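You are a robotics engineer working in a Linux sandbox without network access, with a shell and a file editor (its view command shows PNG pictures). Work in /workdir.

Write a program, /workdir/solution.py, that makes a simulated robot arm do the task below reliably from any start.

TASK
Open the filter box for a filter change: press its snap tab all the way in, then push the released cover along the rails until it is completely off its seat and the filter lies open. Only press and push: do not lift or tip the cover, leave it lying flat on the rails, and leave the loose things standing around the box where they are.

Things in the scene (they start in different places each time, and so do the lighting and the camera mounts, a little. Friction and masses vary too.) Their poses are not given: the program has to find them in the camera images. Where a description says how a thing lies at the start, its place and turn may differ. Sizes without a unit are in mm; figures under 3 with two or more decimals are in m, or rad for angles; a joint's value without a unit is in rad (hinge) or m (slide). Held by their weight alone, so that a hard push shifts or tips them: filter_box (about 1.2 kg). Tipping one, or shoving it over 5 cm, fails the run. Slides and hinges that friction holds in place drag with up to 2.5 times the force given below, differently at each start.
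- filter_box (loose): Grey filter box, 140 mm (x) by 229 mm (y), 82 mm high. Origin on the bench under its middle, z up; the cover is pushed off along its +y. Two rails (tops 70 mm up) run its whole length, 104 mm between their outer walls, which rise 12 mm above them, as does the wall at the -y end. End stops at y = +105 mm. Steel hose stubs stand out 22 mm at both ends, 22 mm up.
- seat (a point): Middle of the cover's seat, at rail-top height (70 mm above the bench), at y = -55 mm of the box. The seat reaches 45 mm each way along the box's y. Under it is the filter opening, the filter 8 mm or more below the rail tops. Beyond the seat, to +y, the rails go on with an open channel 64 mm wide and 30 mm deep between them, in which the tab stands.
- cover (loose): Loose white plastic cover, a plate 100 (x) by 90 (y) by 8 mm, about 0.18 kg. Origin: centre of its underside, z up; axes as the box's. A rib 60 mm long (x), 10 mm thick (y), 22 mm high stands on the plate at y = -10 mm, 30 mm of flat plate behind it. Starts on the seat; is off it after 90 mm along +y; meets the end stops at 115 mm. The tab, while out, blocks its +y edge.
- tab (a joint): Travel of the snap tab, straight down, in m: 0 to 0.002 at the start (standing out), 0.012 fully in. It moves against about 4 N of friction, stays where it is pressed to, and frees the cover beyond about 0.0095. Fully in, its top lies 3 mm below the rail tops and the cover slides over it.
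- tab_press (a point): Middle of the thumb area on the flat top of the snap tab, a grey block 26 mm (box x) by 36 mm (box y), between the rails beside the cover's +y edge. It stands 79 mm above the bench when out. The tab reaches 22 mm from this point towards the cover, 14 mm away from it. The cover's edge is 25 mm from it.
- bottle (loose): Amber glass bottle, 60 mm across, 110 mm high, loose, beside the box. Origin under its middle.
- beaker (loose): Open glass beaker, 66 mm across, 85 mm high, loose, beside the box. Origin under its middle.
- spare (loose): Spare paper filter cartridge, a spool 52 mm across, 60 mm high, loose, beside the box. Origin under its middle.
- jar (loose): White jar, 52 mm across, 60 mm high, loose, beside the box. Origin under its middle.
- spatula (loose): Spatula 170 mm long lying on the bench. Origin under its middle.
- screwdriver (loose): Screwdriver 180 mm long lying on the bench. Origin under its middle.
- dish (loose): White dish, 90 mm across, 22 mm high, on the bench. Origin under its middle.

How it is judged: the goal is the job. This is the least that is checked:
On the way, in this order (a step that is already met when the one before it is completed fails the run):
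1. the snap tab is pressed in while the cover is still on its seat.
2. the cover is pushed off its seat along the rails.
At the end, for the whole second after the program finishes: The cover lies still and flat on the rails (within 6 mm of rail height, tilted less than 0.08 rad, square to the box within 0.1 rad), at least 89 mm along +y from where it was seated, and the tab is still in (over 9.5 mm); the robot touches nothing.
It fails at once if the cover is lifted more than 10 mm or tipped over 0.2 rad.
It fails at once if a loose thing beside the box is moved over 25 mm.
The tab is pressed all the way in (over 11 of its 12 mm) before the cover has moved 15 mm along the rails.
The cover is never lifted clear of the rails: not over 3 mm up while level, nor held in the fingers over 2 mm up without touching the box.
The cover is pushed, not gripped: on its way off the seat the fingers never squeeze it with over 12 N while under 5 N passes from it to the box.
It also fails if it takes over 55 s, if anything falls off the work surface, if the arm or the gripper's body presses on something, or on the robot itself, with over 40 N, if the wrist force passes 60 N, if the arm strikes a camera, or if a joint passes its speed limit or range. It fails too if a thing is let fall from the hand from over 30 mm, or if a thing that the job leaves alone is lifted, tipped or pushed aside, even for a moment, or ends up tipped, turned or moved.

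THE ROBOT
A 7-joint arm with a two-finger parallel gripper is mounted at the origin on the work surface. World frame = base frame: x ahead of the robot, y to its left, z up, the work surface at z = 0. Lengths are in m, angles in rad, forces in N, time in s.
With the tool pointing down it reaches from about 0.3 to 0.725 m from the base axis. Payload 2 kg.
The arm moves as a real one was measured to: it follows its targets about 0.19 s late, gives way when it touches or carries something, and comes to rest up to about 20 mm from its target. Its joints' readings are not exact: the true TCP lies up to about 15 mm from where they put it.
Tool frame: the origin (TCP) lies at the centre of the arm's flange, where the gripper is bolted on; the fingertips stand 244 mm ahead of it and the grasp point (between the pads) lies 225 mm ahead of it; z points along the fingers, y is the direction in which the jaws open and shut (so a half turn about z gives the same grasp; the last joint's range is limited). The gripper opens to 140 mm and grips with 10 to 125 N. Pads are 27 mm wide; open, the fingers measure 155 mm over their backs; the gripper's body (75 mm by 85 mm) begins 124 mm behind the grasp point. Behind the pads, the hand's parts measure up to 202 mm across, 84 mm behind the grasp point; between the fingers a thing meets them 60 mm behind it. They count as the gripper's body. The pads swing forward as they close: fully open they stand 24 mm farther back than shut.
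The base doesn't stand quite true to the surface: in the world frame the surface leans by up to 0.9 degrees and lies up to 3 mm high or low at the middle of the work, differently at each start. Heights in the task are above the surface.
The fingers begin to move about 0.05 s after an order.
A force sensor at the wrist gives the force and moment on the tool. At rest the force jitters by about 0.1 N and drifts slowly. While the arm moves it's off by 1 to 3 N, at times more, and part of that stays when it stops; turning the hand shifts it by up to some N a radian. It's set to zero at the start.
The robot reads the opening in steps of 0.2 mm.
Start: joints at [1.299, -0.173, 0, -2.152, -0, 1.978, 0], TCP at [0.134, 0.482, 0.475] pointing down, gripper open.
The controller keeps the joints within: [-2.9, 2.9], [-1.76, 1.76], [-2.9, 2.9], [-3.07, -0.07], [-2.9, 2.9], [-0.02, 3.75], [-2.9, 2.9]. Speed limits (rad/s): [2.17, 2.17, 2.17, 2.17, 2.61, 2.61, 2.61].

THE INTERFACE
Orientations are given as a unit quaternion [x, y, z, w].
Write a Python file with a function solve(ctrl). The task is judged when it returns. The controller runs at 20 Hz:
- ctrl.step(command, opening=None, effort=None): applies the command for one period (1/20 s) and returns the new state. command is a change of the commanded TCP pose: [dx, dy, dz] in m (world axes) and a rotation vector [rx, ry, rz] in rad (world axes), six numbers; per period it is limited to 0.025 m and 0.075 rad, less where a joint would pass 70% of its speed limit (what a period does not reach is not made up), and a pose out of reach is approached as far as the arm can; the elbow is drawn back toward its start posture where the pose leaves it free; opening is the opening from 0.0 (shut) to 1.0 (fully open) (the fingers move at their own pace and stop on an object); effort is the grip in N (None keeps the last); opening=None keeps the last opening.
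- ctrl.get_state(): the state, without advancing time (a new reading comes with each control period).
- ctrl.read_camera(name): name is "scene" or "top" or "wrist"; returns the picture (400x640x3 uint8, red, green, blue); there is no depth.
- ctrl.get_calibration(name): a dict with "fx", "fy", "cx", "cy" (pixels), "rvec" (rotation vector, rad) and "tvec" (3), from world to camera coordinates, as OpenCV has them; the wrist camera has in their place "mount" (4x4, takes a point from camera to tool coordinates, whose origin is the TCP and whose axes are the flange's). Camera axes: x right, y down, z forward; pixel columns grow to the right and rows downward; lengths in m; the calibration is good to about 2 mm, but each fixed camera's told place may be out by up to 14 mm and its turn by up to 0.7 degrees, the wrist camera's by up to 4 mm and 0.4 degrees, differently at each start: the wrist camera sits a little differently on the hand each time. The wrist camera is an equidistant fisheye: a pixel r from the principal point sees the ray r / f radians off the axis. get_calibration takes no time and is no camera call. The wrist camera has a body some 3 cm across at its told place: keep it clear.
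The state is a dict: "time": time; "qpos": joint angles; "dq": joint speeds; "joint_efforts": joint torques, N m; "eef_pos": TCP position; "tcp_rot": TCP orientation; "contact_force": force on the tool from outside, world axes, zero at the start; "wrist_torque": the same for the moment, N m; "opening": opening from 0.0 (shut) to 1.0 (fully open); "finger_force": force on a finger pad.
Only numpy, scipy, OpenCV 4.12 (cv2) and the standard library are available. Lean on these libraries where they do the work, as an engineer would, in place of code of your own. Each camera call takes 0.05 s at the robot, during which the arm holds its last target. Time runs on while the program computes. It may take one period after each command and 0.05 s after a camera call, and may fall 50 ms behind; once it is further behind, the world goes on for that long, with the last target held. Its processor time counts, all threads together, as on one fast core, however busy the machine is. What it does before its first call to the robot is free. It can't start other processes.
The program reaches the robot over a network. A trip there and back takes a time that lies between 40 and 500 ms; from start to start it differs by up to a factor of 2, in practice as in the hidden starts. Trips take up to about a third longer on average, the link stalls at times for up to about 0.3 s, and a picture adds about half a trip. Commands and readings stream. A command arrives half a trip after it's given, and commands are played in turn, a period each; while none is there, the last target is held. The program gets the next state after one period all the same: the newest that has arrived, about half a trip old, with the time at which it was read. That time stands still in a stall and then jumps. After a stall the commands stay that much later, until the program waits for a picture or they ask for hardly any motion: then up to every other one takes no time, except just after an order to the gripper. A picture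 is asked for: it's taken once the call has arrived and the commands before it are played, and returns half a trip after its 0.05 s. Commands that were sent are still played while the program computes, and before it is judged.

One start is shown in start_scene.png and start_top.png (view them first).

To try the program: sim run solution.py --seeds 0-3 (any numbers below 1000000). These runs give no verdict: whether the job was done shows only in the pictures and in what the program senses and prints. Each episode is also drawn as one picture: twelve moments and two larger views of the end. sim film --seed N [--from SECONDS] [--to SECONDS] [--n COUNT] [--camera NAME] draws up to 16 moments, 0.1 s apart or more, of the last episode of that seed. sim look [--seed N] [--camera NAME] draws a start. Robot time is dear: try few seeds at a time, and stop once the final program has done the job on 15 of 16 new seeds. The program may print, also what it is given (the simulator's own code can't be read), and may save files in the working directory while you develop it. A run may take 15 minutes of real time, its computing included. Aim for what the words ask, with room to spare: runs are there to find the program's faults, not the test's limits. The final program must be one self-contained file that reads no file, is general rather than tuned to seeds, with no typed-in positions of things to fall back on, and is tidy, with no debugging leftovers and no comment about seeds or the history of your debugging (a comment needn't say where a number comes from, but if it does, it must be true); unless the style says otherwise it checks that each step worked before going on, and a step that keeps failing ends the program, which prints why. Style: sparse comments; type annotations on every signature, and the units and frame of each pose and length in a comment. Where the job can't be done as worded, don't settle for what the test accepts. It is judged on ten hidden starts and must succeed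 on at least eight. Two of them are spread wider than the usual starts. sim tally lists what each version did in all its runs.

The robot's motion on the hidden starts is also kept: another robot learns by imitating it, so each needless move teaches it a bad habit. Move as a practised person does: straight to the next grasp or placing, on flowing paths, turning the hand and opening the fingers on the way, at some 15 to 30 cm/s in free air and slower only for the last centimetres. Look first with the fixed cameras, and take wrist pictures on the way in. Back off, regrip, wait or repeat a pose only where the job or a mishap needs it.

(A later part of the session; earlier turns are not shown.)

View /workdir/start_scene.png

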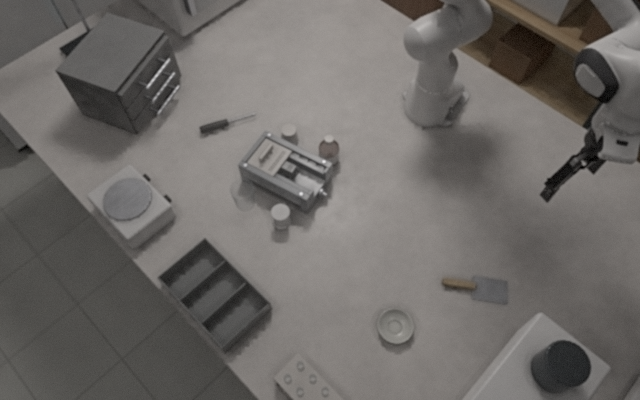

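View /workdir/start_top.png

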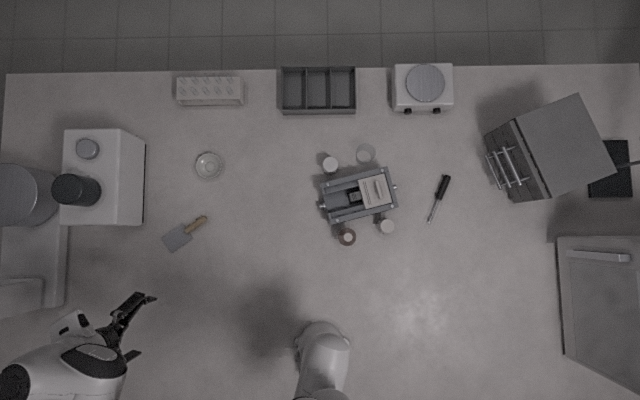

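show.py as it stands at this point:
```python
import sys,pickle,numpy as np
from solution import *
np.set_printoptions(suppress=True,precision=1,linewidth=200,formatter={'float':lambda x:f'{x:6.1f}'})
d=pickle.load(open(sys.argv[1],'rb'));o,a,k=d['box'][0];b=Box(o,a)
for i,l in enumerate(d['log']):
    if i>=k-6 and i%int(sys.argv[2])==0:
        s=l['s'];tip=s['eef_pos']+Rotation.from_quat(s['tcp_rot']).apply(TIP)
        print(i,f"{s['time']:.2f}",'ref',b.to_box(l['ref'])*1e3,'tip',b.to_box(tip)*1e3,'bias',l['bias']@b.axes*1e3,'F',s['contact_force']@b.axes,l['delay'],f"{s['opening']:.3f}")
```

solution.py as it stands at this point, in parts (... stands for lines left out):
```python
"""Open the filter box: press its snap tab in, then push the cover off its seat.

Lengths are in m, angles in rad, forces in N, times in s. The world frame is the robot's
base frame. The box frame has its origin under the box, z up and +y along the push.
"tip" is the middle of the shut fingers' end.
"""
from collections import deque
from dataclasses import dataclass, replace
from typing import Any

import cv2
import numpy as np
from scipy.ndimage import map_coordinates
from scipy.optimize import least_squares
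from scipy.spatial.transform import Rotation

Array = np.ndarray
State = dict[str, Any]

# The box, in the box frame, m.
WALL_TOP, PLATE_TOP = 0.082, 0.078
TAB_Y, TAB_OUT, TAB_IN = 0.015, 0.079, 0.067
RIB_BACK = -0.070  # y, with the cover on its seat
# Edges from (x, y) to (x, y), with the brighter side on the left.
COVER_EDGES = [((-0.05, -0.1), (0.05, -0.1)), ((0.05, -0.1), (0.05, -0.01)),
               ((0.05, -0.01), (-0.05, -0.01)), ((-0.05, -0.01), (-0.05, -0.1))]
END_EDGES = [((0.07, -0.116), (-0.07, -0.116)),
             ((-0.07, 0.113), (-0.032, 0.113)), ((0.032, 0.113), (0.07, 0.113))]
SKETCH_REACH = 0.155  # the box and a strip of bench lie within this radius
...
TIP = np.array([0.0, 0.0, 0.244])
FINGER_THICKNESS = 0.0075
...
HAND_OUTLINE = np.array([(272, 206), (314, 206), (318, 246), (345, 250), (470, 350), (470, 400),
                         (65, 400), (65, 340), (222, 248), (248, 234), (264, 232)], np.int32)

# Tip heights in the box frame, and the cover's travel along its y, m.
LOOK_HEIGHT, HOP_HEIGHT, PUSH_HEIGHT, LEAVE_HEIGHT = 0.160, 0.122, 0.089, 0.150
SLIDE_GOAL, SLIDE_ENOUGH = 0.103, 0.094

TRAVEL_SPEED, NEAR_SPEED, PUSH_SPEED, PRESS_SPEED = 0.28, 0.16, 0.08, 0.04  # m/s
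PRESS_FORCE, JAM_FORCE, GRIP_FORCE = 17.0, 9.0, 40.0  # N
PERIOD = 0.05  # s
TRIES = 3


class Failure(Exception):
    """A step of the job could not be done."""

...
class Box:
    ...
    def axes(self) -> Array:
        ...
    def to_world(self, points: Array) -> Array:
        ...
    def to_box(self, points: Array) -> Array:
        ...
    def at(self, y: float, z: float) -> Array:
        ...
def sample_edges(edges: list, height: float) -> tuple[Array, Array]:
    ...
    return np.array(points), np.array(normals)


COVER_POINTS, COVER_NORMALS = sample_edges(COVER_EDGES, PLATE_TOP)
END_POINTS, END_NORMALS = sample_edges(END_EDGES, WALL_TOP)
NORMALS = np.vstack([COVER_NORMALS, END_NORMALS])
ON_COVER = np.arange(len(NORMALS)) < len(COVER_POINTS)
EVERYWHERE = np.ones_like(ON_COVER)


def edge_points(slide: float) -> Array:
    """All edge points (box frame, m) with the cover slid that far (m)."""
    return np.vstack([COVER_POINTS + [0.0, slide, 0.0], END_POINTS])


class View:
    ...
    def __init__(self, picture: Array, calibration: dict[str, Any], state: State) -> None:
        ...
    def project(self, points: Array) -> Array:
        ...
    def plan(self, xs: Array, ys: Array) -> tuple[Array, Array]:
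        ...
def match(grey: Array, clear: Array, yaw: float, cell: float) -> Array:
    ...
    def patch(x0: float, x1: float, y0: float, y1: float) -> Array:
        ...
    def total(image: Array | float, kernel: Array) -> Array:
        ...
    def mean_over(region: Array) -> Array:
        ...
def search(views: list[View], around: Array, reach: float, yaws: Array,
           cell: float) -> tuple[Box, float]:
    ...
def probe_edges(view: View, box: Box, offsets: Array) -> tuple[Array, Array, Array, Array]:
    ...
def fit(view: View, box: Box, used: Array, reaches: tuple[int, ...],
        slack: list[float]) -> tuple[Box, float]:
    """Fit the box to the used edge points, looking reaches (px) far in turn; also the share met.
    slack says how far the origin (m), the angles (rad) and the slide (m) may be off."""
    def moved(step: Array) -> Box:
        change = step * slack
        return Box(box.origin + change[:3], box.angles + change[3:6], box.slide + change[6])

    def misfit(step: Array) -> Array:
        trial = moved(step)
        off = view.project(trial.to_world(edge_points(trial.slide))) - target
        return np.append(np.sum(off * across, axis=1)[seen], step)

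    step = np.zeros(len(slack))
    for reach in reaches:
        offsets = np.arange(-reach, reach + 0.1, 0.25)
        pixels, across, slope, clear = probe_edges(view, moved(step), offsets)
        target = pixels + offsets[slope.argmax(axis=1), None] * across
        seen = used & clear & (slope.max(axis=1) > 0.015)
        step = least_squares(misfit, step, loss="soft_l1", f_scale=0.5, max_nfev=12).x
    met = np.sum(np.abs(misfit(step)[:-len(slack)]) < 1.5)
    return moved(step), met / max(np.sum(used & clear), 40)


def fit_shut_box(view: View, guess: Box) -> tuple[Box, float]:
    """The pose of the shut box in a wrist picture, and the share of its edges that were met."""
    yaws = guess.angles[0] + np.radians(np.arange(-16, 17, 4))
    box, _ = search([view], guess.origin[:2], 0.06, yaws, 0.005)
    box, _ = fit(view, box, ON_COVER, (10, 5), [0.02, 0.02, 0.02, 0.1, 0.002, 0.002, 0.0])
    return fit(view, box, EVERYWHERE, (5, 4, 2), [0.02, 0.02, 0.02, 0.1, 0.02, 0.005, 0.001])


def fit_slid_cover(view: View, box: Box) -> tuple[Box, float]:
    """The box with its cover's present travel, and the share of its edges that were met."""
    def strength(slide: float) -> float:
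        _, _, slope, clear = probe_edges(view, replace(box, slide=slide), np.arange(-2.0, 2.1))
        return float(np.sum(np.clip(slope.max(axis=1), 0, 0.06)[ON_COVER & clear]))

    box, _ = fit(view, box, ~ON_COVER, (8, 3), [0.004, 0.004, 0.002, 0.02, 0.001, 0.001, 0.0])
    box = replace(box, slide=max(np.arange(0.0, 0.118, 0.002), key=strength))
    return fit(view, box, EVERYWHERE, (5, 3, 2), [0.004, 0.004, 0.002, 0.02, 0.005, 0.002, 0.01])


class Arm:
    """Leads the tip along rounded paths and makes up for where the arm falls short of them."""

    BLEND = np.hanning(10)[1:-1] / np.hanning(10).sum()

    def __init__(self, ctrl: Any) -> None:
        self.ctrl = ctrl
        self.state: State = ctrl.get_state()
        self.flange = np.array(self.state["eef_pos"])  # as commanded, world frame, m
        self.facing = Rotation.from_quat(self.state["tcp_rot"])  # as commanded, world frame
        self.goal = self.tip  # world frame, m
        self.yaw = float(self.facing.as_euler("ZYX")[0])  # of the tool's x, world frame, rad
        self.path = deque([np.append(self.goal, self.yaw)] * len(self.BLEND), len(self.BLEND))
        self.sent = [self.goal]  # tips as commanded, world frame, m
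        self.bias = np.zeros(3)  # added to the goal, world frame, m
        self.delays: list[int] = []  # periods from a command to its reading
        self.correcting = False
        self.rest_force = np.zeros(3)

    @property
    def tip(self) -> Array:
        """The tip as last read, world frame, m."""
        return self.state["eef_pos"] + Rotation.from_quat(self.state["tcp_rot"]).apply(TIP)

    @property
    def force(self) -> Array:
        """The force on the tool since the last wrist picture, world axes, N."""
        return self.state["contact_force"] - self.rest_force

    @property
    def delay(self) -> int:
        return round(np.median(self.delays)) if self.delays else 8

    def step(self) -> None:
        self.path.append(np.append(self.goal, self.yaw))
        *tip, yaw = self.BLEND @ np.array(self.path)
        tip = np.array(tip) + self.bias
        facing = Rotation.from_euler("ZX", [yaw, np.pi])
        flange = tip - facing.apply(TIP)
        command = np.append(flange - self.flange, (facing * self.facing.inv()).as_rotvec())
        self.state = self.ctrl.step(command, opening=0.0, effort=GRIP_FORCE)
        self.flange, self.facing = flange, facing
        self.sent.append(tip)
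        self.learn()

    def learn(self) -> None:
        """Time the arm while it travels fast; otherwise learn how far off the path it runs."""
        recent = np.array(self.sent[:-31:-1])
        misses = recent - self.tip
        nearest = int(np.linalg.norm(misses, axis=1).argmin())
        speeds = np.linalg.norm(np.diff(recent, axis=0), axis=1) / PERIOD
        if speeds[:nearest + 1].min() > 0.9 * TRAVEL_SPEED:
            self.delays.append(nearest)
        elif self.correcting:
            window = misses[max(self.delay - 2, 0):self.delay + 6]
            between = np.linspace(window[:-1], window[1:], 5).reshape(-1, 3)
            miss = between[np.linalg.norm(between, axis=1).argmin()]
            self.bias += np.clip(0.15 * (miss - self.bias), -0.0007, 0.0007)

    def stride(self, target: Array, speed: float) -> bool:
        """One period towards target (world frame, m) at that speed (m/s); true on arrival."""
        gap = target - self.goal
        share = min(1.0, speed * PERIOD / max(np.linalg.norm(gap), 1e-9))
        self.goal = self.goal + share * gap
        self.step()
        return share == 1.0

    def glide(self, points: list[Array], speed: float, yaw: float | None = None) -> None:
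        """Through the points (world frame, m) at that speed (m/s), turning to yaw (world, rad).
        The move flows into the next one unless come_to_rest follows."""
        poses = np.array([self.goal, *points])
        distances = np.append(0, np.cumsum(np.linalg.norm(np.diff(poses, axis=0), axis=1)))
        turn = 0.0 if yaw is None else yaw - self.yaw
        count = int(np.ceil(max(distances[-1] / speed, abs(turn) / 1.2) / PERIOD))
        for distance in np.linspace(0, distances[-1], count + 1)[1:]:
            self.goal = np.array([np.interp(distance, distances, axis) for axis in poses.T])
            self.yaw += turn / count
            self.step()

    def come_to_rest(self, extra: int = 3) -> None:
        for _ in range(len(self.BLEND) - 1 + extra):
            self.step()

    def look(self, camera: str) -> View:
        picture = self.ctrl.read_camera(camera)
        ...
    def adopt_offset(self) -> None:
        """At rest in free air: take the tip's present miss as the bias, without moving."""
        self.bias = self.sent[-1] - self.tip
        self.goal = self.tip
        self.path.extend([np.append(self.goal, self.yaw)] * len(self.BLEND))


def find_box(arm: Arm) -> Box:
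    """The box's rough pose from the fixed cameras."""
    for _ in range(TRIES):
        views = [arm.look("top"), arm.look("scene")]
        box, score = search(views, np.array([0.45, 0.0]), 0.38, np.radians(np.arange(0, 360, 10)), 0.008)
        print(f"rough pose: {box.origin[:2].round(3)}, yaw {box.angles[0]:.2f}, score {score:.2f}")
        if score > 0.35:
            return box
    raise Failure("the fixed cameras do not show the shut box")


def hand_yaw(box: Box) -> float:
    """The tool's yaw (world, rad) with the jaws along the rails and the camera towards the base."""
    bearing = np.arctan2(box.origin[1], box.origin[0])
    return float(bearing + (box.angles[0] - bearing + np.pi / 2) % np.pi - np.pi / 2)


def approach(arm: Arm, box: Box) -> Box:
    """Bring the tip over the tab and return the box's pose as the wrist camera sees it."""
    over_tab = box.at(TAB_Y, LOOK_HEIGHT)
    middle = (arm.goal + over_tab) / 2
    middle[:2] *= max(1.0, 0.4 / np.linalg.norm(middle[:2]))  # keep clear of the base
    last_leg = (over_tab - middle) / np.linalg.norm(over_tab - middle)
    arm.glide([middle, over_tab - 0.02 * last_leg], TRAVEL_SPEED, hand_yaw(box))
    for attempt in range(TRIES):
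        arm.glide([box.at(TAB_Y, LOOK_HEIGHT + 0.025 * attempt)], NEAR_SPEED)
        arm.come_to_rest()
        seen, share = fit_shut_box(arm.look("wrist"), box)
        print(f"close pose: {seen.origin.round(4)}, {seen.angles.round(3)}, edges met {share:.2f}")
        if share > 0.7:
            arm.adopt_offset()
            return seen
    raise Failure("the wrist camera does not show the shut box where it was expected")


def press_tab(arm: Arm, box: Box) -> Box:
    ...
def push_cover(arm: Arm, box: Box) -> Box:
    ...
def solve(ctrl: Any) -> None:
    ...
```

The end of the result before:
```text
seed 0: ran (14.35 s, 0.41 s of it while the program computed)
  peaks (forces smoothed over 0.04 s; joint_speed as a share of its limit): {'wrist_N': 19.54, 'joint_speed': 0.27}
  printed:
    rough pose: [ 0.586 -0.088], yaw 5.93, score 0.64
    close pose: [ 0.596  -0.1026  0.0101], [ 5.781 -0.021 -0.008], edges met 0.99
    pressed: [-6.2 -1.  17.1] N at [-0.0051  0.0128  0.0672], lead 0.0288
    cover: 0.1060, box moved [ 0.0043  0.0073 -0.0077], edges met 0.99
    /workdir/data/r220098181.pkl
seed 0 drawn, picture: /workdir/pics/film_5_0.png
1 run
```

```bash
cd /workdir; python3 show.py data/r220098181.pkl 2
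```

View /workdir/pics/film_5_0.png

```text
58 3.68 ref [ -17.8   20.1  150.6] tip [ -78.0   34.2  158.0] bias [   0.0    0.0    0.0] F [   3.4   -1.7    0.1] 7 0.000
60 3.78 ref [ -16.9   19.7  150.4] tip [ -54.2   25.5  154.6] bias [   0.0    0.0    0.0] F [   4.2   -2.3    0.5] 7 0.000
62 3.88 ref [ -16.9   19.7  150.4] tip [ -35.0   18.1  151.0] bias [   0.0    0.0    0.0] F [   4.9   -2.2   -0.3] 7 0.000
64 4.38 ref [ -16.1   16.1  144.9] tip [ -15.9   17.6  145.8] bias [  -0.7    3.6    5.4] F [   3.2   -1.8   -0.4] 7 0.000
66 4.47 ref [ -15.0   16.0  142.1] tip [ -15.7   17.6  146.0] bias [  -0.8    3.2    5.2] F [   3.2   -1.6   -0.6] 7 0.000
68 4.58 ref [ -11.7   15.8  133.8] tip [ -15.6   17.5  146.1] bias [  -0.9    2.9    5.0] F [   3.2   -2.0   -0.5] 7 0.000
70 4.67 ref [  -6.8   15.5  121.2] tip [ -15.7   17.6  145.9] bias [  -1.0    2.7    4.8] F [   3.1   -1.9   -0.5] 7 0.000
72 4.78 ref [  -2.5   15.2  108.9] tip [ -15.9   17.4  145.1] bias [  -0.8    2.4    4.1] F [   3.0   -2.1    0.3] 7 0.000
74 4.88 ref [  -0.4   15.0   99.4] tip [ -16.4   15.7  141.5] bias [  -0.3    2.3    3.0] F [   3.2   -2.0    0.6] 7 0.000
76 4.97 ref [   0.0   15.0   92.3] tip [ -16.5   13.6  133.4] bias [   0.1    2.5    2.7] F [   3.0   -2.4    0.3] 7 0.000
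78 5.08 ref [   0.0   15.0   86.6] tip [ -13.7   12.1  121.5] bias [   0.1    2.5    2.7] F [   3.6   -2.7   -0.3] 7 0.000
80 5.17 ref [   0.0   15.0   82.0] tip [ -10.6   10.8  108.1] bias [   0.1    2.5    2.7] F [   3.5   -3.4   -0.6] 7 0.000
82 5.28 ref [   0.0   15.0   78.0] tip [  -8.6   10.2   96.5] bias [   0.1    2.5    2.7] F [   3.6   -2.7   -0.9] 7 0.000
84 5.38 ref [   0.0   15.0   74.0] tip [  -7.4   10.3   88.3] bias [   0.1    2.5    2.7] F [   3.1   -2.0   -0.6] 7 0.000
86 5.47 ref [   0.0   15.0   70.0] tip [  -6.7   11.0   83.3] bias [   0.1    2.5    2.7] F [   3.2   -2.3   -0.4] 7 0.000
88 5.57 ref [   0.0   15.0   66.2] tip [  -6.1   11.7   80.4] bias [   0.1    2.5    2.7] F [   3.2   -2.5   -0.1] 7 0.000
90 5.67 ref [  -0.0   15.0   63.3] tip [  -5.3   12.4   77.7] bias [   0.1    2.5    2.7] F [   2.6   -2.6    7.6] 7 0.000
92 5.78 ref [   0.0   15.0   62.0] tip [  -5.2   12.4   77.4] bias [   0.1    2.5    2.7] F [   0.2   -3.7    9.0] 7 0.000
94 5.88 ref [   0.0   15.0   61.3] tip [  -5.3   12.5   77.1] bias [   0.1    2.5    2.7] F [   0.9   -4.0    8.9] 7 0.000
96 5.97 ref [   0.0   15.0   60.6] tip [  -5.3   12.5   76.7] bias [   0.1    2.5    2.7] F [   0.9   -4.3    8.8] 7 0.000
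98 6.08 ref [   0.0   15.0   59.8] tip [  -5.3   12.5   76.4] bias [   0.1    2.5    2.7] F [   0.7   -4.4    8.6] 7 0.000
100 6.17 ref [   0.0   15.0   59.0] tip [  -5.3   12.6   76.2] bias [   0.1    2.5    2.7] F [   0.6   -4.7    8.7] 7 0.000
102 6.28 ref [   0.0   15.0   58.2] tip [  -5.3   12.6   75.9] bias [   0.1    2.5    2.7] F [   0.9   -4.9    8.5] 7 0.000
104 6.38 ref [  -0.0   15.0   57.4] tip [  -5.3   12.6   75.6] bias [   0.1    2.5    2.7] F [   1.1   -4.9    8.3] 7 0.000
106 6.47 ref [   0.0   15.0   56.6] tip [  -5.3   12.6   75.4] bias [   0.1    2.5    2.7] F [   0.7   -4.9    8.8] 7 0.000
108 6.58 ref [   0.0   15.0   55.8] tip [  -5.2   12.6   75.2] bias [   0.1    2.5    2.7] F [   0.7   -5.2    8.5] 7 0.000
110 6.67 ref [   0.0   15.0   55.0] tip [  -5.2   12.6   75.0] bias [   0.1    2.5    2.7] F [   0.6   -5.1    8.8] 7 0.000
112 6.78 ref [   0.0   15.0   54.2] tip [  -5.2   12.6   74.7] bias [   0.1    2.5    2.7] F [   0.6   -5.3    8.7] 7 0.000
114 6.88 ref [   0.0   15.0   53.4] tip [  -5.2   12.6   74.2] bias [   0.1    2.5    2.7] F [   0.4   -5.2    8.7] 7 0.000
116 6.97 ref [   0.0   15.0   52.6] tip [  -5.2   12.6   73.5] bias [   0.1    2.5    2.7] F [   0.4   -5.1    8.9] 7 0.000
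118 7.08 ref [  -0.0   15.0   51.8] tip [  -5.2   12.7   72.7] bias [   0.1    2.5    2.7] F [   0.4   -5.2    8.8] 7 0.000
120 7.17 ref [   0.0   15.0   51.0] tip [  -5.2   12.7   71.9] bias [   0.1    2.5    2.7] F [   0.2   -5.0    8.7] 7 0.000
122 7.28 ref [  -0.0   15.0   50.2] tip [  -5.2   12.7   71.1] bias [   0.1    2.5    2.7] F [   0.6   -4.9    8.5] 7 0.000
124 7.38 ref [   0.0   15.0   49.4] tip [  -5.2   12.7   70.3] bias [   0.1    2.5    2.7] F [   0.9   -4.9    8.6] 7 0.000
126 7.47 ref [  -0.0   15.0   48.6] tip [  -5.2   12.8   69.5] bias [   0.1    2.5    2.7] F [   0.8   -5.1    8.4] 7 0.000
128 7.58 ref [   0.0   15.0   47.7] tip [  -5.2   12.8   68.7] bias [   0.1    2.5    2.7] F [   0.8   -4.8    8.6] 7 0.000
130 7.67 ref [  -0.0   15.0   46.5] tip [  -5.2   12.8   67.9] bias [   0.1    2.5    2.7] F [   0.7   -4.8    8.6] 7 0.000
132 7.78 ref [   0.0   15.0   45.1] tip [  -5.1   12.8   67.4] bias [   0.1    2.5    2.7] F [  -0.1   -5.0   12.0] 7 0.000
134 7.88 ref [  -0.0   15.0   43.6] tip [  -5.1   12.8   67.3] bias [   0.1    2.5    2.7] F [  -0.5   -5.1   13.5] 7 0.000
136 7.97 ref [   0.0   15.0   42.2] tip [  -5.1   12.8   67.3] bias [   0.1    2.5    2.7] F [  -0.8   -5.5   14.8] 7 0.000
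138 8.07 ref [  -0.0   15.0   41.2] tip [  -5.1   12.8   67.2] bias [   0.1    2.5    2.7] F [  -1.0   -5.3   15.8] 7 0.000
140 8.17 ref [  -0.0   15.0   40.3] tip [  -5.1   12.8   67.2] bias [   0.1    2.5    2.7] F [  -1.3   -5.6   16.5] 7 0.000
142 8.27 ref [   0.0   15.0   39.6] tip [  -5.1   12.8   67.2] bias [   0.1    2.5    2.7] F [  -1.6   -5.5   17.2] 7 0.000
144 8.38 ref [   0.0   15.0   42.0] tip [  -5.0   12.8   67.2] bias [   0.1    2.5    2.7] F [  -1.6   -5.7   17.4] 7 0.000
146 8.47 ref [   0.0   15.0   50.9] tip [  -5.0   12.7   67.1] bias [   0.1    2.5    2.7] F [  -1.7   -5.8   18.3] 7 0.000
148 8.57 ref [   0.0   15.0   64.8] tip [  -5.0   12.8   67.2] bias [   0.1    2.5    2.7] F [  -1.6   -5.8   17.7] 7 0.000
150 8.68 ref [   0.0   14.3   79.5] tip [  -5.0   12.7   67.3] bias [   0.1    2.5    2.7] F [  -1.3   -5.6   14.4] 7 0.000
152 8.78 ref [   0.0   10.4   92.8] tip [  -4.9   12.8   67.5] bias [   0.1    2.5    2.7] F [  -0.1   -5.0    8.2] 7 0.000
154 8.88 ref [   0.0    2.4  104.0] tip [  -4.8   13.1   67.9] bias [   0.1    2.5    2.7] F [   3.0   -2.9   -0.6] 7 0.000
156 8.97 ref [   0.0   -7.9  113.7] tip [  -2.8   15.7   70.5] bias [   0.7    2.6    2.4] F [   3.4   -2.7   -0.8] 7 0.000
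158 9.07 ref [   0.0  -20.1  120.0] tip [   1.2   17.5   77.8] bias [   1.0    2.1    1.8] F [   3.4   -1.8   -0.8] 7 0.000
160 9.18 ref [   0.0  -34.5  122.1] tip [   3.6   14.2   88.6] bias [   0.2    1.5    1.3] F [   3.3   -1.4   -0.3] 7 0.000
162 9.28 ref [   0.0  -49.9  122.2] tip [   5.3    6.0  100.6] bias [  -0.9    1.6    1.1] F [   3.3   -1.5    0.6] 7 0.000
164 9.38 ref [   0.0  -65.4  122.2] tip [   7.2   -5.4  111.0] bias [  -2.2    1.9    1.4] F [   3.1   -1.9    0.5] 7 0.000
166 9.45 ref [   0.0  -79.8  121.7] tip [   9.1  -15.1  116.5] bias [  -3.6    2.0    1.9] F [   3.4   -1.7    1.1] 7 0.000
168 9.57 ref [   0.0  -89.2  118.8] tip [  11.0  -33.7  119.7] bias [  -5.0    1.7    2.5] F [   3.6   -1.9    0.4] 7 0.000
170 9.68 ref [   0.0  -92.4  112.9] tip [  10.0  -49.8  118.8] bias [  -6.5    1.6    2.8] F [   4.0   -3.0    0.5] 7 0.000
172 9.77 ref [   0.0  -92.6  105.7] tip [   8.1  -63.4  117.5] bias [  -7.7    1.5    3.4] F [   2.9   -2.5   -0.0] 7 0.000
174 9.88 ref [   0.0  -92.5   98.5] tip [   5.2  -76.7  116.1] bias [  -8.3    1.6    4.3] F [   3.2   -3.0    0.2] 7 0.000
176 9.97 ref [   0.0  -90.8   92.6] tip [   1.1  -84.6  113.6] bias [  -8.2    1.1    5.2] F [   2.7   -3.5    0.2] 7 0.000
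178 10.07 ref [   0.0  -86.0   89.7] tip [  -2.7  -87.6  109.2] bias [  -7.9   -0.3    4.4] F [   3.3   -2.3   -0.0] 7 0.000
180 10.18 ref [   0.0  -78.6   89.2] tip [  -5.6  -88.1  103.8] bias [  -6.9   -1.1    3.3] F [   3.4   -2.2   -0.3] 7 0.000
182 10.28 ref [   0.0  -70.6   89.2] tip [  -8.0  -88.0   99.0] bias [  -5.5   -1.6    2.3] F [   3.4   -3.2   -0.3] 7 0.000
184 10.38 ref [   0.0  -62.6   89.2] tip [  -9.7  -86.3   95.7] bias [  -4.0   -1.6    1.4] F [   3.2   -2.9   -0.3] 7 0.000
186 10.47 ref [   0.0  -54.6   89.2] tip [ -10.4  -82.3   93.9] bias [  -2.4   -1.5    0.8] F [   3.7   -3.6    0.6] 7 -0.000
188 10.57 ref [   0.0  -46.6   89.2] tip [ -10.6  -77.4   93.0] bias [  -0.9   -1.4    0.4] F [   3.5   -3.6    0.5] 7 -0.000
190 10.68 ref [   0.0  -38.6   89.2] tip [ -11.1  -70.7   91.8] bias [   0.6   -1.2    0.1] F [   3.6   -3.3    0.9] 7 -0.000
192 10.77 ref [   0.0  -30.6   89.2] tip [ -11.5  -64.5   90.8] bias [   2.1   -1.3    0.0] F [   2.7   -3.5    0.6] 7 -0.000
194 10.87 ref [   0.0  -22.6   89.2] tip [ -11.1  -57.1   90.2] bias [   3.6   -1.4    0.0] F [   2.8   -3.6    0.4] 7 -0.000
196 10.97 ref [   0.0  -14.6   89.2] tip [  -9.6  -48.1   89.8] bias [   4.9   -1.5    0.0] F [   3.5   -3.2    0.2] 7 -0.000
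198 11.07 ref [   0.0   -6.6   89.2] tip [  -7.9  -39.6   89.3] bias [   5.8   -1.5   -0.0] F [   2.6   -3.1   -0.3] 7 -0.000
200 11.18 ref [   0.0    1.4   89.2] tip [  -6.4  -31.5   88.6] bias [   6.5   -1.4    0.0] F [   2.0   -3.4   -0.1] 7 -0.000
202 11.28 ref [   0.0    9.4   89.2] tip [  -4.6  -23.6   88.0] bias [   7.0   -1.4    0.2] F [   2.0   -3.5    0.1] 7 -0.000
204 11.38 ref [   0.0   17.1   89.2] tip [  -2.8  -15.6   87.6] bias [   7.2   -1.4    0.5] F [   2.8   -3.5   -0.0] 7 -0.000
206 11.47 ref [   0.0   22.8   89.2] tip [  -1.2   -7.4   87.2] bias [   7.3   -1.3    0.9] F [   2.8   -3.1   -1.0] 7 -0.000
208 11.57 ref [   0.0   25.2   89.2] tip [   0.2    0.8   87.1] bias [   7.2   -1.1    1.2] F [   2.8   -3.0    0.0] 7 -0.000
210 11.68 ref [   0.0   25.5   89.2] tip [   1.3    9.1   87.0] bias [   6.9   -0.9    1.5] F [   2.9   -3.5    0.1] 7 -0.000
212 11.78 ref [   0.0   24.7   89.9] tip [   2.3   16.5   87.0] bias [   6.7   -0.8    1.6] F [   2.9   -2.8    0.1] 7 -0.000
214 11.88 ref [   0.0   21.1   94.3] tip [   3.0   21.7   87.0] bias [   6.7   -0.8    1.6] F [   2.8   -2.7   -0.3] 7 -0.000
216 11.97 ref [   0.0   15.4  104.0] tip [   3.4   23.9   87.0] bias [   6.7   -0.8    1.6] F [   3.2   -2.6   -0.4] 7 -0.000
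218 12.07 ref [   0.0   11.1  117.4] tip [   3.7   24.2   87.3] bias [   6.7   -0.8    1.6] F [   3.1   -2.7   -0.8] 7 -0.000
220 12.18 ref [   0.0    8.5  131.7] tip [   4.2   24.2   88.3] bias [   6.7   -0.8    1.6] F [   3.2   -2.5   -1.2] 7 -0.000
222 12.28 ref [   0.0    6.6  143.4] tip [   5.6   23.5   91.7] bias [   6.7   -0.8    1.6] F [   2.5   -1.6   -1.2] 7 -0.000
224 12.38 ref [   0.0    5.7  149.1] tip [   7.6   21.0   99.4] bias [   6.7   -0.8    1.6] F [   3.0   -2.0   -1.4] 7 -0.000
226 12.47 ref [   0.0    5.5  150.2] tip [   9.3   17.6  111.9] bias [   6.7   -0.8    1.6] F [   3.1   -2.1   -0.3] 7 -0.000
228 12.57 ref [   0.0    5.5  150.2] tip [  10.4   14.9  126.6] bias [   6.7   -0.8    1.6] F [   3.3   -1.7    0.2] 7 -0.000
```

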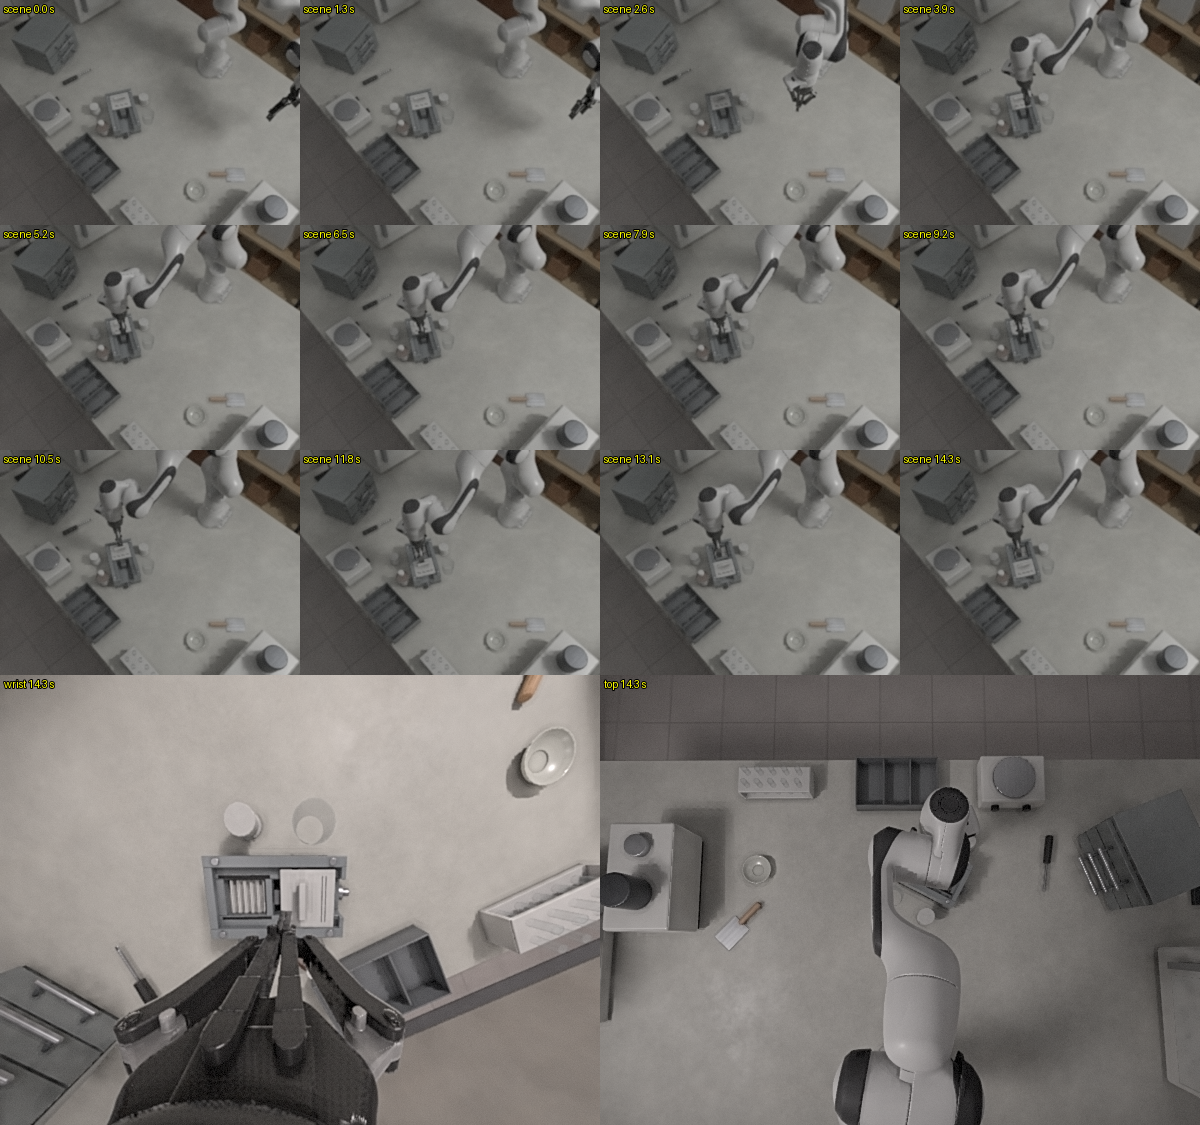

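```bash
cd /workdir; cat > t6.py <<'E'
import sys,pickle
from solution import *
np.set_printoptions(suppress=True,precision=4,linewidth=200)
out=[]
for f in sys.argv[1:]:
    d=pickle.load(open(f,'rb'));o,a,k=d['box'][0];b=Box(o,a)
    W=[p for p in d['pics'] if p[0]=='wrist'];row=[]
    for j,p in enumerate((W[0],W[-1])):
        v=View(p[1],d['cal']['wrist'],p[2])
        bb=b
        if j: 
            bb,q=fit_slid_cover(v,b);print(f,b.to_box(bb.origin),bb.angles-b.angles,round(bb.slide,4),round(q,2),p[2]['time']-d['log'][p[3]-1]['s']['time'],b.to_box(p[2]['eef_pos']),np.abs(p[2]['dq']).max())
        g=cv2.resize(p[1][...,::-1],None,fx=2,fy=2)
        for q in v.project(bb.to_world(edge_points(bb.slide))):cv2.circle(g,tuple((q*2+.5).round().astype(int)),1,(0,0,255),-1)
        if j:
            for q in v.project(b.to_world(END_POINTS)):cv2.circle(g,tuple((q*2+.5).round().astype(int)),1,(0,255,0),-1)
        row.append(g[220:620,240:900])
    out.append(np.hstack(row))
cv2.imwrite('z.png',np.vstack(out))
E
python3 t6.py data/r220098181.pkl
```

View /workdir/z.png

```text
data/r220098181.pkl [ 0.0002  0.0087 -0.0073] [0.0092 0.1726 0.0001] 0.106 0.99 0.3000000000000007 [0.0087 0.0027 0.391 ] 0.016167674949186604
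```

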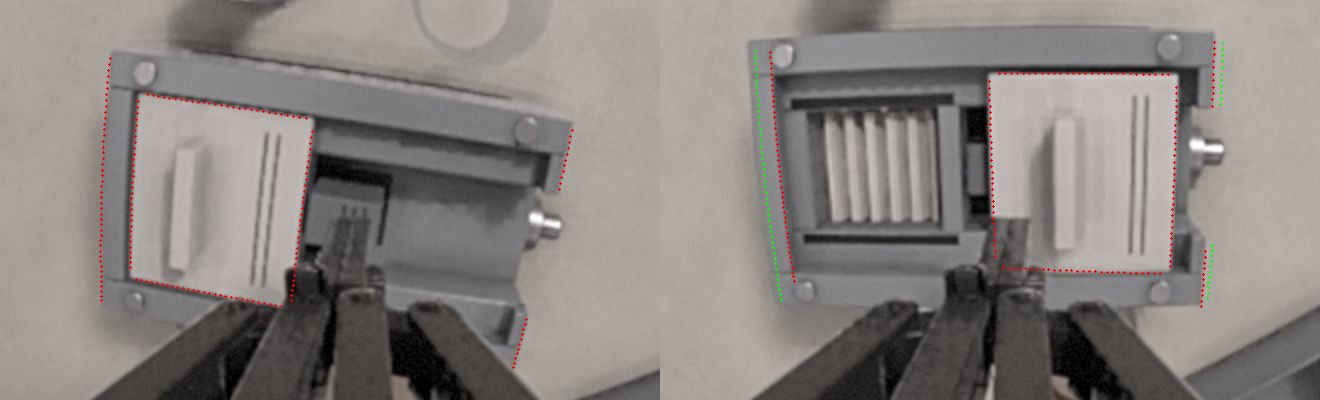

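```bash
cd /workdir; python3 - <<'E'
s=open('solution.py').read()
s=s.replace('''        off = view.project(trial.to_world(edge_points(trial.slide))) - target
        return np.append(np.sum(off * across, axis=1)[seen], step)
''','''        off = view.project(trial.to_world(edge_points(trial.slide))) - target
        return np.sum(off * across, axis=1)[seen]

    def cost_terms(step: Array) -> Array:
        off = misfit(step)
        return np.append(off / (1 + 4 * off**2) ** 0.25, step)
''')
s=s.replace('least_squares(misfit, step, loss="soft_l1", f_scale=0.5, max_nfev=12)','least_squares(cost_terms, step, max_nfev=10)')
s=s.replace('misfit(step)[:-len(slack)]','misfit(step)')
s=s.replace("EVERYWHERE = np.ones_like(ON_COVER)\n","")
s=s.replace("EVERYWHERE, (5, 4, 2)","np.ones_like(ON_COVER), (5, 4, 2)")
s=s.replace("RIB_BACK = -0.070  # y, with the cover on its seat","SEAT_Y, RIB_BACK_Y = -0.055, -0.070  # with the cover on its seat")
s=s.replace("TRAVEL_SPEED, NEAR_SPEED, PUSH_SPEED, PRESS_SPEED = 0.28, 0.16, 0.08, 0.04  # m/s","TRAVEL_SPEED, NEAR_SPEED, PUSH_SPEED = 0.28, 0.16, 0.09  # m/s\nPRESS_SPEED, SQUEEZE_SPEED = 0.05, 0.018  # m/s")
s=s.replace("17.0, 9.0, 40.0","16.0, 7.0, 40.0")
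a=s.index('def fit_slid_cover');b=s.index('def find_box')
s=s[:a]+'''def fit_slid_cover(view: View, box: Box) -> tuple[Box, float]:
    """The box with its cover's present travel, and the share of the edges that were met."""
    def strength(trial: Box, used: Array, reach: int) -> float:
        """The rise in brightness over the weaker of the used edges that face along +y and -y."""
        _, _, slope, clear = probe_edges(view, trial, np.arange(-reach, reach + 0.1))
        rise = np.clip(slope.max(axis=1), 0, 0.08)
        sides = [used & clear & (NORMALS[:, 1] == sign) for sign in (1, -1)]
        return min(rise[side].sum() / max(side.sum(), 1) for side in sides)

    slid = [replace(box, slide=slide) for slide in np.arange(0.0, 0.12, 0.002)]
    cover = max(slid, key=lambda trial: strength(trial, ON_COVER, 2))
    cover, cover_met = fit(view, cover, ON_COVER, (7, 3), [0.005, 0.005, 0.005, 0.05, 0, 0, 0])
    shifted = [Box(cover.at(y, 0.0), box.angles) for y in np.arange(-0.02, 0.02, 0.002)]
    ends = max(shifted, key=lambda trial: strength(trial, ~ON_COVER, 2))
    ends, ends_met = fit(view, ends, ~ON_COVER, (4, 2), [0.002, 0.002, 0.002, 0.02, 0, 0, 0])
    slide = ends.to_box(cover.at(SEAT_Y + cover.slide, PLATE_TOP))[1] - SEAT_Y
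    return replace(ends, slide=slide), min(cover_met, ends_met)


class Arm:
    """Leads the tip along paths with rounded corners, the hand pointing down and shut."""

    BLEND = np.hanning(10)[1:-1] / np.hanning(10).sum()

    def __init__(self, ctrl: Any) -> None:
        self.ctrl = ctrl
        self.state: State = ctrl.get_state()
        self.flange = np.array(self.state["eef_pos"])  # as commanded, world frame, m
        self.facing = Rotation.from_quat(self.state["tcp_rot"])  # as commanded, world frame
        self.goal = self.tip  # world frame, m
        self.yaw = float(self.facing.as_euler("ZYX")[0])  # of the tool's x, world frame, rad
        self.path = deque([np.append(self.goal, self.yaw)] * len(self.BLEND), len(self.BLEND))
        self.bias = np.zeros(3)  # how far the arm falls short of its target, world frame, m
        self.rest_force = np.zeros(3)

    @property
    def tip(self) -> Array:
        """The tip as last read, world frame, m."""
        return self.state["eef_pos"] + Rotation.from_quat(self.state["tcp_rot"]).apply(TIP)

    @property
    def force(self) -> Array:
        """The force on the tool, less its reading at the last picture, world axes, N."""
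        return self.state["contact_force"] - self.rest_force

    def step(self) -> None:
        self.path.append(np.append(self.goal, self.yaw))
        pose = self.BLEND @ np.array(self.path)  # tip (m) and yaw (rad), world frame
        facing = Rotation.from_euler("ZX", [pose[3], np.pi])
        flange = pose[:3] + self.bias - facing.apply(TIP)
        command = np.append(flange - self.flange, (facing * self.facing.inv()).as_rotvec())
        self.state = self.ctrl.step(command, opening=0.0, effort=GRIP_FORCE)
        self.flange, self.facing = flange, facing

    def glide(self, points: list[Array], speed: float, yaw: float | None = None,
              until: Callable[[], bool] = lambda: False) -> bool:
        """Go through the points (world frame, m) at that speed (m/s), turning to yaw (world, rad),
        and flow on into the next move. True if the until test cut the move short."""
        corners = np.array([self.goal, *points])
        distances = np.append(0, np.cumsum(np.linalg.norm(np.diff(corners, axis=0), axis=1)))
        turn = 0.0 if yaw is None else yaw - self.yaw
        count = max(1, round(max(distances[-1] / speed, abs(turn) / TURN_SPEED) / PERIOD))
        for distance in np.linspace(0, distances[-1], count + 1)[1:]:
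            if until():
                return True
            self.goal = np.array([np.interp(distance, distances, axis) for axis in corners.T])
            self.yaw += turn / count
            self.step()
        return False

    def hold(self, periods: int) -> None:
        for _ in range(periods):
            self.step()

    def look(self, camera: str) -> View:
        picture = self.ctrl.read_camera(camera)
        self.state = self.ctrl.get_state()
        self.rest_force = np.array(self.state["contact_force"])
        return View(picture, self.ctrl.get_calibration(camera), self.state)

    def look_from_hand(self) -> View:
        """Let the move run out in free air, take a wrist picture and note where the tip rests."""
        self.hold(len(self.BLEND) + 3)
        view = self.look("wrist")
        self.bias = self.bias + self.goal - self.tip
        self.goal = self.tip
        self.path.extend([np.append(self.goal, self.yaw)] * len(self.BLEND))
        return view


'''+s[b:]
s=s.replace("from collections import deque\n","from collections import deque\nfrom collections.abc import Callable\n").replace("PERIOD = 0.05","TURN_SPEED = 1.2  # rad/s\nPERIOD = 0.05")
a=s.index('def approach')
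s=s[:a]+'''def travel(arm: Arm, box: Box) -> None:
    """Carry the tip from the start to above the tab, shutting and turning the hand on the way."""
    above = box.at(TAB_Y, LOOK_HEIGHT + 0.04)
    above += 0.025 * (arm.goal - above) / np.linalg.norm(arm.goal - above)
    middle = (arm.goal + above) / 2
    middle[:2] *= max(1.0, 0.4 / np.linalg.norm(middle[:2]))  # keep clear of the base
    arm.glide([middle, above], TRAVEL_SPEED, hand_yaw(box))


def locate_closely(arm: Arm, box: Box) -> Box:
    """The shut box's pose as the wrist camera sees it from over the tab."""
    for attempt in range(TRIES):
        arm.glide([box.at(TAB_Y, LOOK_HEIGHT + 0.03 * attempt)], NEAR_SPEED)
        seen, met = fit_shut_box(arm.look_from_hand(), box)
        print(f"box at {seen.origin.round(4)} m, angles {seen.angles.round(3)} rad, edges met {met:.2f}")
        if met > 0.7:
            return seen
    raise Failure("the wrist camera does not show the shut box where it was expected")


def press_tab(arm: Arm, box: Box) -> Box | None:
    """Press the tab to its stop and lift off it. Returns the box with its height corrected
    by the touch, or None if the tip did not bear on the stop."""
    def bears() -> bool:
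        return arm.force[2] > PRESS_FORCE

    arm.glide([box.at(TAB_Y, TAB_OUT + 0.022)], NEAR_SPEED, hand_yaw(box))
    arm.glide([box.at(TAB_Y, TAB_OUT + 0.004)], PUSH_SPEED)
    # The arm gives way, so the target runs below the stop to build up the force.
    firm = (arm.glide([box.at(TAB_Y, TAB_IN - 0.018)], PRESS_SPEED, until=bears)
            or arm.glide([box.at(TAB_Y, TAB_IN - 0.06)], SQUEEZE_SPEED, until=bears))
    x, y, z = box.to_box(arm.tip)
    print(f"pressed with {arm.force[2]:.1f} N at x {x:.4f}, y {y:.4f}, z {z:.4f} m of the box")
    arm.glide([box.at(TAB_Y, TAB_OUT + 0.012)], NEAR_SPEED)
    if firm and abs(x) < 0.014 and abs(y - TAB_Y) < 0.013 and abs(z - TAB_IN) < 0.007:
        return replace(box, origin=box.origin + [0.0, 0.0, z - TAB_IN])
    return None


def push_cover(arm: Arm, box: Box) -> None:
    """Hop over the rib, push the cover off its seat and lift away from it."""
    def jammed() -> bool:
        return -arm.force @ box.axes[:, 1] > JAM_FORCE

    on_rib = RIB_BACK_Y - FINGER_THICKNESS  # the tip's y at the seated cover's rib, box frame, m
    behind = on_rib + box.slide - 0.016
    y = box.to_box(arm.goal)[1]
    arm.glide([box.at(max(y - 0.03, behind), HOP_HEIGHT), box.at(behind, HOP_HEIGHT)], NEAR_SPEED)
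    arm.glide([box.at(behind, PUSH_HEIGHT)], PUSH_SPEED)
    y = on_rib + SLIDE_GOAL
    if arm.glide([box.at(y, PUSH_HEIGHT)], PUSH_SPEED, until=jammed):
        y = box.to_box(arm.tip)[1]
        print(f"the cover jams with the tip at y {y:.3f} m of the box")
        arm.glide([box.at(y, PUSH_HEIGHT)], TRAVEL_SPEED)
    else:
        arm.hold(len(arm.BLEND) - 1)
    arm.glide([box.at(y - 0.014, PUSH_HEIGHT + 0.008), box.at(y - 0.022, LEAVE_HEIGHT)], NEAR_SPEED)


def check_cover(arm: Arm, box: Box) -> Box:
    """The box with its cover's travel as the wrist camera sees it."""
    for attempt in range(TRIES):
        if attempt:
            arm.glide([arm.goal + [0.0, 0.0, 0.03]], NEAR_SPEED)
        seen, met = fit_slid_cover(arm.look_from_hand(), box)
        print(f"cover {seen.slide:.4f} m along the rails, edges met {met:.2f}")
        if met > 0.6:
            return seen
    raise Failure("the wrist camera does not show the cover lying on the rails")


def release_cover(arm: Arm, box: Box) -> Box:
    """Locate the box and press its tab in; returns its pose."""
    for _ in range(TRIES):
        box = locate_closely(arm, box)
        pressed = press_tab(arm, box)
        if pressed is not None:
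            return pressed
        arm.glide([box.at(TAB_Y, HOP_HEIGHT)], NEAR_SPEED)
    raise Failure("the tab does not go all the way in")


def open_box(arm: Arm) -> None:
    box = find_box(arm)
    travel(arm, box)
    for _ in range(TRIES):
        if box.slide < 0.008:  # the tab may still block the cover
            box = release_cover(arm, box)
        push_cover(arm, box)
        box = check_cover(arm, box)
        if box.slide > SLIDE_ENOUGH:
            return
    raise Failure("the cover does not come off its seat")


def solve(ctrl: Any) -> None:
    try:
        open_box(Arm(ctrl))
        print("done: the tab is in and the filter lies open")
    except Failure as failure:
        print(f"stopped: {failure}")
'''
open('solution.py','w').write(s)
E
sed -i 's/,delay=a.delay//' wrap.txt; sed -i "s/,l\['delay'\]//" show.py; python3 t6.py data/r220098181.pkl
cat > stat.py.txt <<'E'
E
rm stat.py.txt
cat > summ.py <<'E'
import sys,pickle,numpy as np
from solution import *
np.set_printoptions(suppress=True,linewidth=200,formatter={'float':lambda x:f'{x:5.1f}'})
for f in sys.argv[1:]:
    d=pickle.load(open(f,'rb'));o,a,k=d['box'][0];b=Box(o,a);L=d['log'][k:]
    T=np.array([b.to_box(l['s']['eef_pos']+Rotation.from_quat(l['s']['tcp_rot']).apply(TIP)) for l in L])*1e3
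    r=np.array([b.to_box(l['ref']) for l in L])*1e3
    F=np.array([l['s']['contact_force'] for l in L]);F=(F-F[0])@b.axes
    i=F[:,2].argmax();dz=T[i,2]-67;T[:,2]-=dz
    touch=np.argmax(F[:,2]>2.5);j=T[:,1].argmin()
    hop=T[i:j][(T[i:j,1]<-50)&(T[i:j,1]>-78.5)]
    P=T[j:];e=P[:,1].argmax();p=P[:e][P[:e,1]>-77.5]
    trip=(d['pics'][1][2]['time']-d['pics'][0][2]['time']-.05)/1.5
    print(f"{f[5:]} r={np.hypot(*o[:2]):.2f} trip={trip:.2f} bias{L[0]['bias']*1e3} press xy{T[i,:2]} dz={dz:4.1f} travel={T[touch,2]-67:4.1f} F{F[i]} lead={T[i,2]+dz-r[:,2].min():.0f} t={(i-touch)*.05:.1f} | hopmin={hop[:,2].min():.0f} behind={T[j,1]:.0f} | push z {p[0,2]:.0f} {p[:,2].min():.0f}..{p[:,2].max():.0f} x {p[:,0].min():.0f}..{p[:,0].max():.0f} slide={P[e,1]+77.5:.1f} Fy={F[j:,1].min():.1f}")
E
cat solution.py wrap.txt > dev.py; sim run dev.py --seeds 1-4 | tee out.txt; python3 summ.py $(grep -o 'data/r.*pkl' out.txt)
```

```text
data/r220098181.pkl [ 0.     -0.0043  0.0011] [-0.0019  0.      0.    ] 0.1054 0.99 0.3000000000000007 [0.0087 0.0027 0.391 ] 0.016167674949186604
seed 1: ran (11.59 s, 0.41 s of it while the program computed)
  peaks (forces smoothed over 0.04 s; joint_speed as a share of its limit): {'wrist_N': 19.59, 'joint_speed': 0.21}
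  printed:
    rough pose: [0.562 0.096], yaw 0.52, score 0.70
    box at [0.5881 0.0703 0.0071] m, angles [ 0.43  -0.027 -0.002] rad, edges met 1.00
    pressed with 16.5 N at x 0.0004, y 0.0146, z 0.0668 m of the box
    cover 0.1005 m along the rails, edges met 0.99
    done: the tab is in and the filter lies open
    /workdir/data/r220218084.pkl
seed 2: ran (11.81 s, 0.41 s of it while the program computed)
  peaks (forces smoothed over 0.04 s; joint_speed as a share of its limit): {'wrist_N': 16.91, 'joint_speed': 0.28}
  printed:
    rough pose: [ 0.594 -0.088], yaw 5.76, score 0.70
    box at [ 0.5851 -0.0946  0.0051] m, angles [ 5.853e+00 -1.700e-02 -2.000e-03] rad, edges met 0.90
    pressed with 17.4 N at x 0.0054, y 0.0170, z 0.0689 m of the box
    cover 0.1084 m along the rails, edges met 0.67
    done: the tab is in and the filter lies open
    /workdir/data/r220219039.pkl
seed 3: ran (12.39 s, 0.4 s of it while the program computed)
  peaks (forces smoothed over 0.04 s; joint_speed as a share of its limit): {'wrist_N': 19.98, 'joint_speed': 0.28}
  printed:
    rough pose: [ 0.586 -0.088], yaw 0.17, score 0.67
    box at [ 0.5971 -0.0912  0.0092] m, angles [ 0.062 -0.027 -0.002] rad, edges met 0.80
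    pressed with 16.5 N at x 0.0002, y 0.0137, z 0.0651 m of the box
    cover 0.1024 m along the rails, edges met 0.70
    done: the tab is in and the filter lies open
    /workdir/data/r220218702.pkl
seed 4: ran (11.97 s, 0.4 s of it while the program computed)
  peaks (forces smoothed over 0.04 s; joint_speed as a share of its limit): {'wrist_N': 18.96, 'joint_speed': 0.24}
  printed:
    rough pose: [ 0.57  -0.016], yaw 5.93, score 0.67
    box at [ 0.5909 -0.0274  0.0089] m, angles [ 5.845e+00 -1.100e-02 -2.000e-03] rad, edges met 1.00
    pressed with 18.1 N at x -0.0016, y 0.0131, z 0.0683 m of the box
    cover 0.1086 m along the rails, edges met 1.00
    done: the tab is in and the filter lies open
    /workdir/data/r220218250.pkl
seed 1 drawn, picture: /workdir/pics/film_9_1.png
seed 2 drawn, picture: /workdir/pics/film_9_2.png
seed 3 drawn, picture: /workdir/pics/film_9_3.png
seed 4 drawn, picture: /workdir/pics/film_9_4.png
4 run
r220218084.pkl r=0.59 trip=0.12 bias[  8.2   3.2   4.9] press xy[  0.4  14.5] dz=-0.3 travel=11.4 F[ -7.0  -0.6  19.4] lead=29 t=1.1 | hopmin=126 behind=-92 | push z 91 88..91 x 7..13 slide=102.9 Fy=-1.5
r220219039.pkl r=0.59 trip=0.14 bias[  8.4   1.4   5.2] press xy[  5.4  17.0] dz= 1.9 travel=10.7 F[ -5.1  -3.2  17.3] lead=25 t=0.5 | hopmin=120 behind=-88 | push z 97 93..98 x -0..5 slide=106.0 Fy=-2.8
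r220218702.pkl r=0.60 trip=0.15 bias[  8.4  -0.1   5.0] press xy[  0.2  13.7] dz=-2.0 travel=11.1 F[ -6.3  -0.5  19.3] lead=30 t=1.2 | hopmin=124 behind=-93 | push z 92 88..92 x 5..12 slide=102.4 Fy=-1.6
r220218250.pkl r=0.59 trip=0.16 bias[  6.7   2.6   3.8] press xy[ -1.6  13.1] dz= 1.3 travel=11.0 F[ -7.4  -4.7  18.1] lead=27 t=0.7 | hopmin=118 behind=-88 | push z 93 90..93 x -2..2 slide=107.5 Fy=-1.1
```

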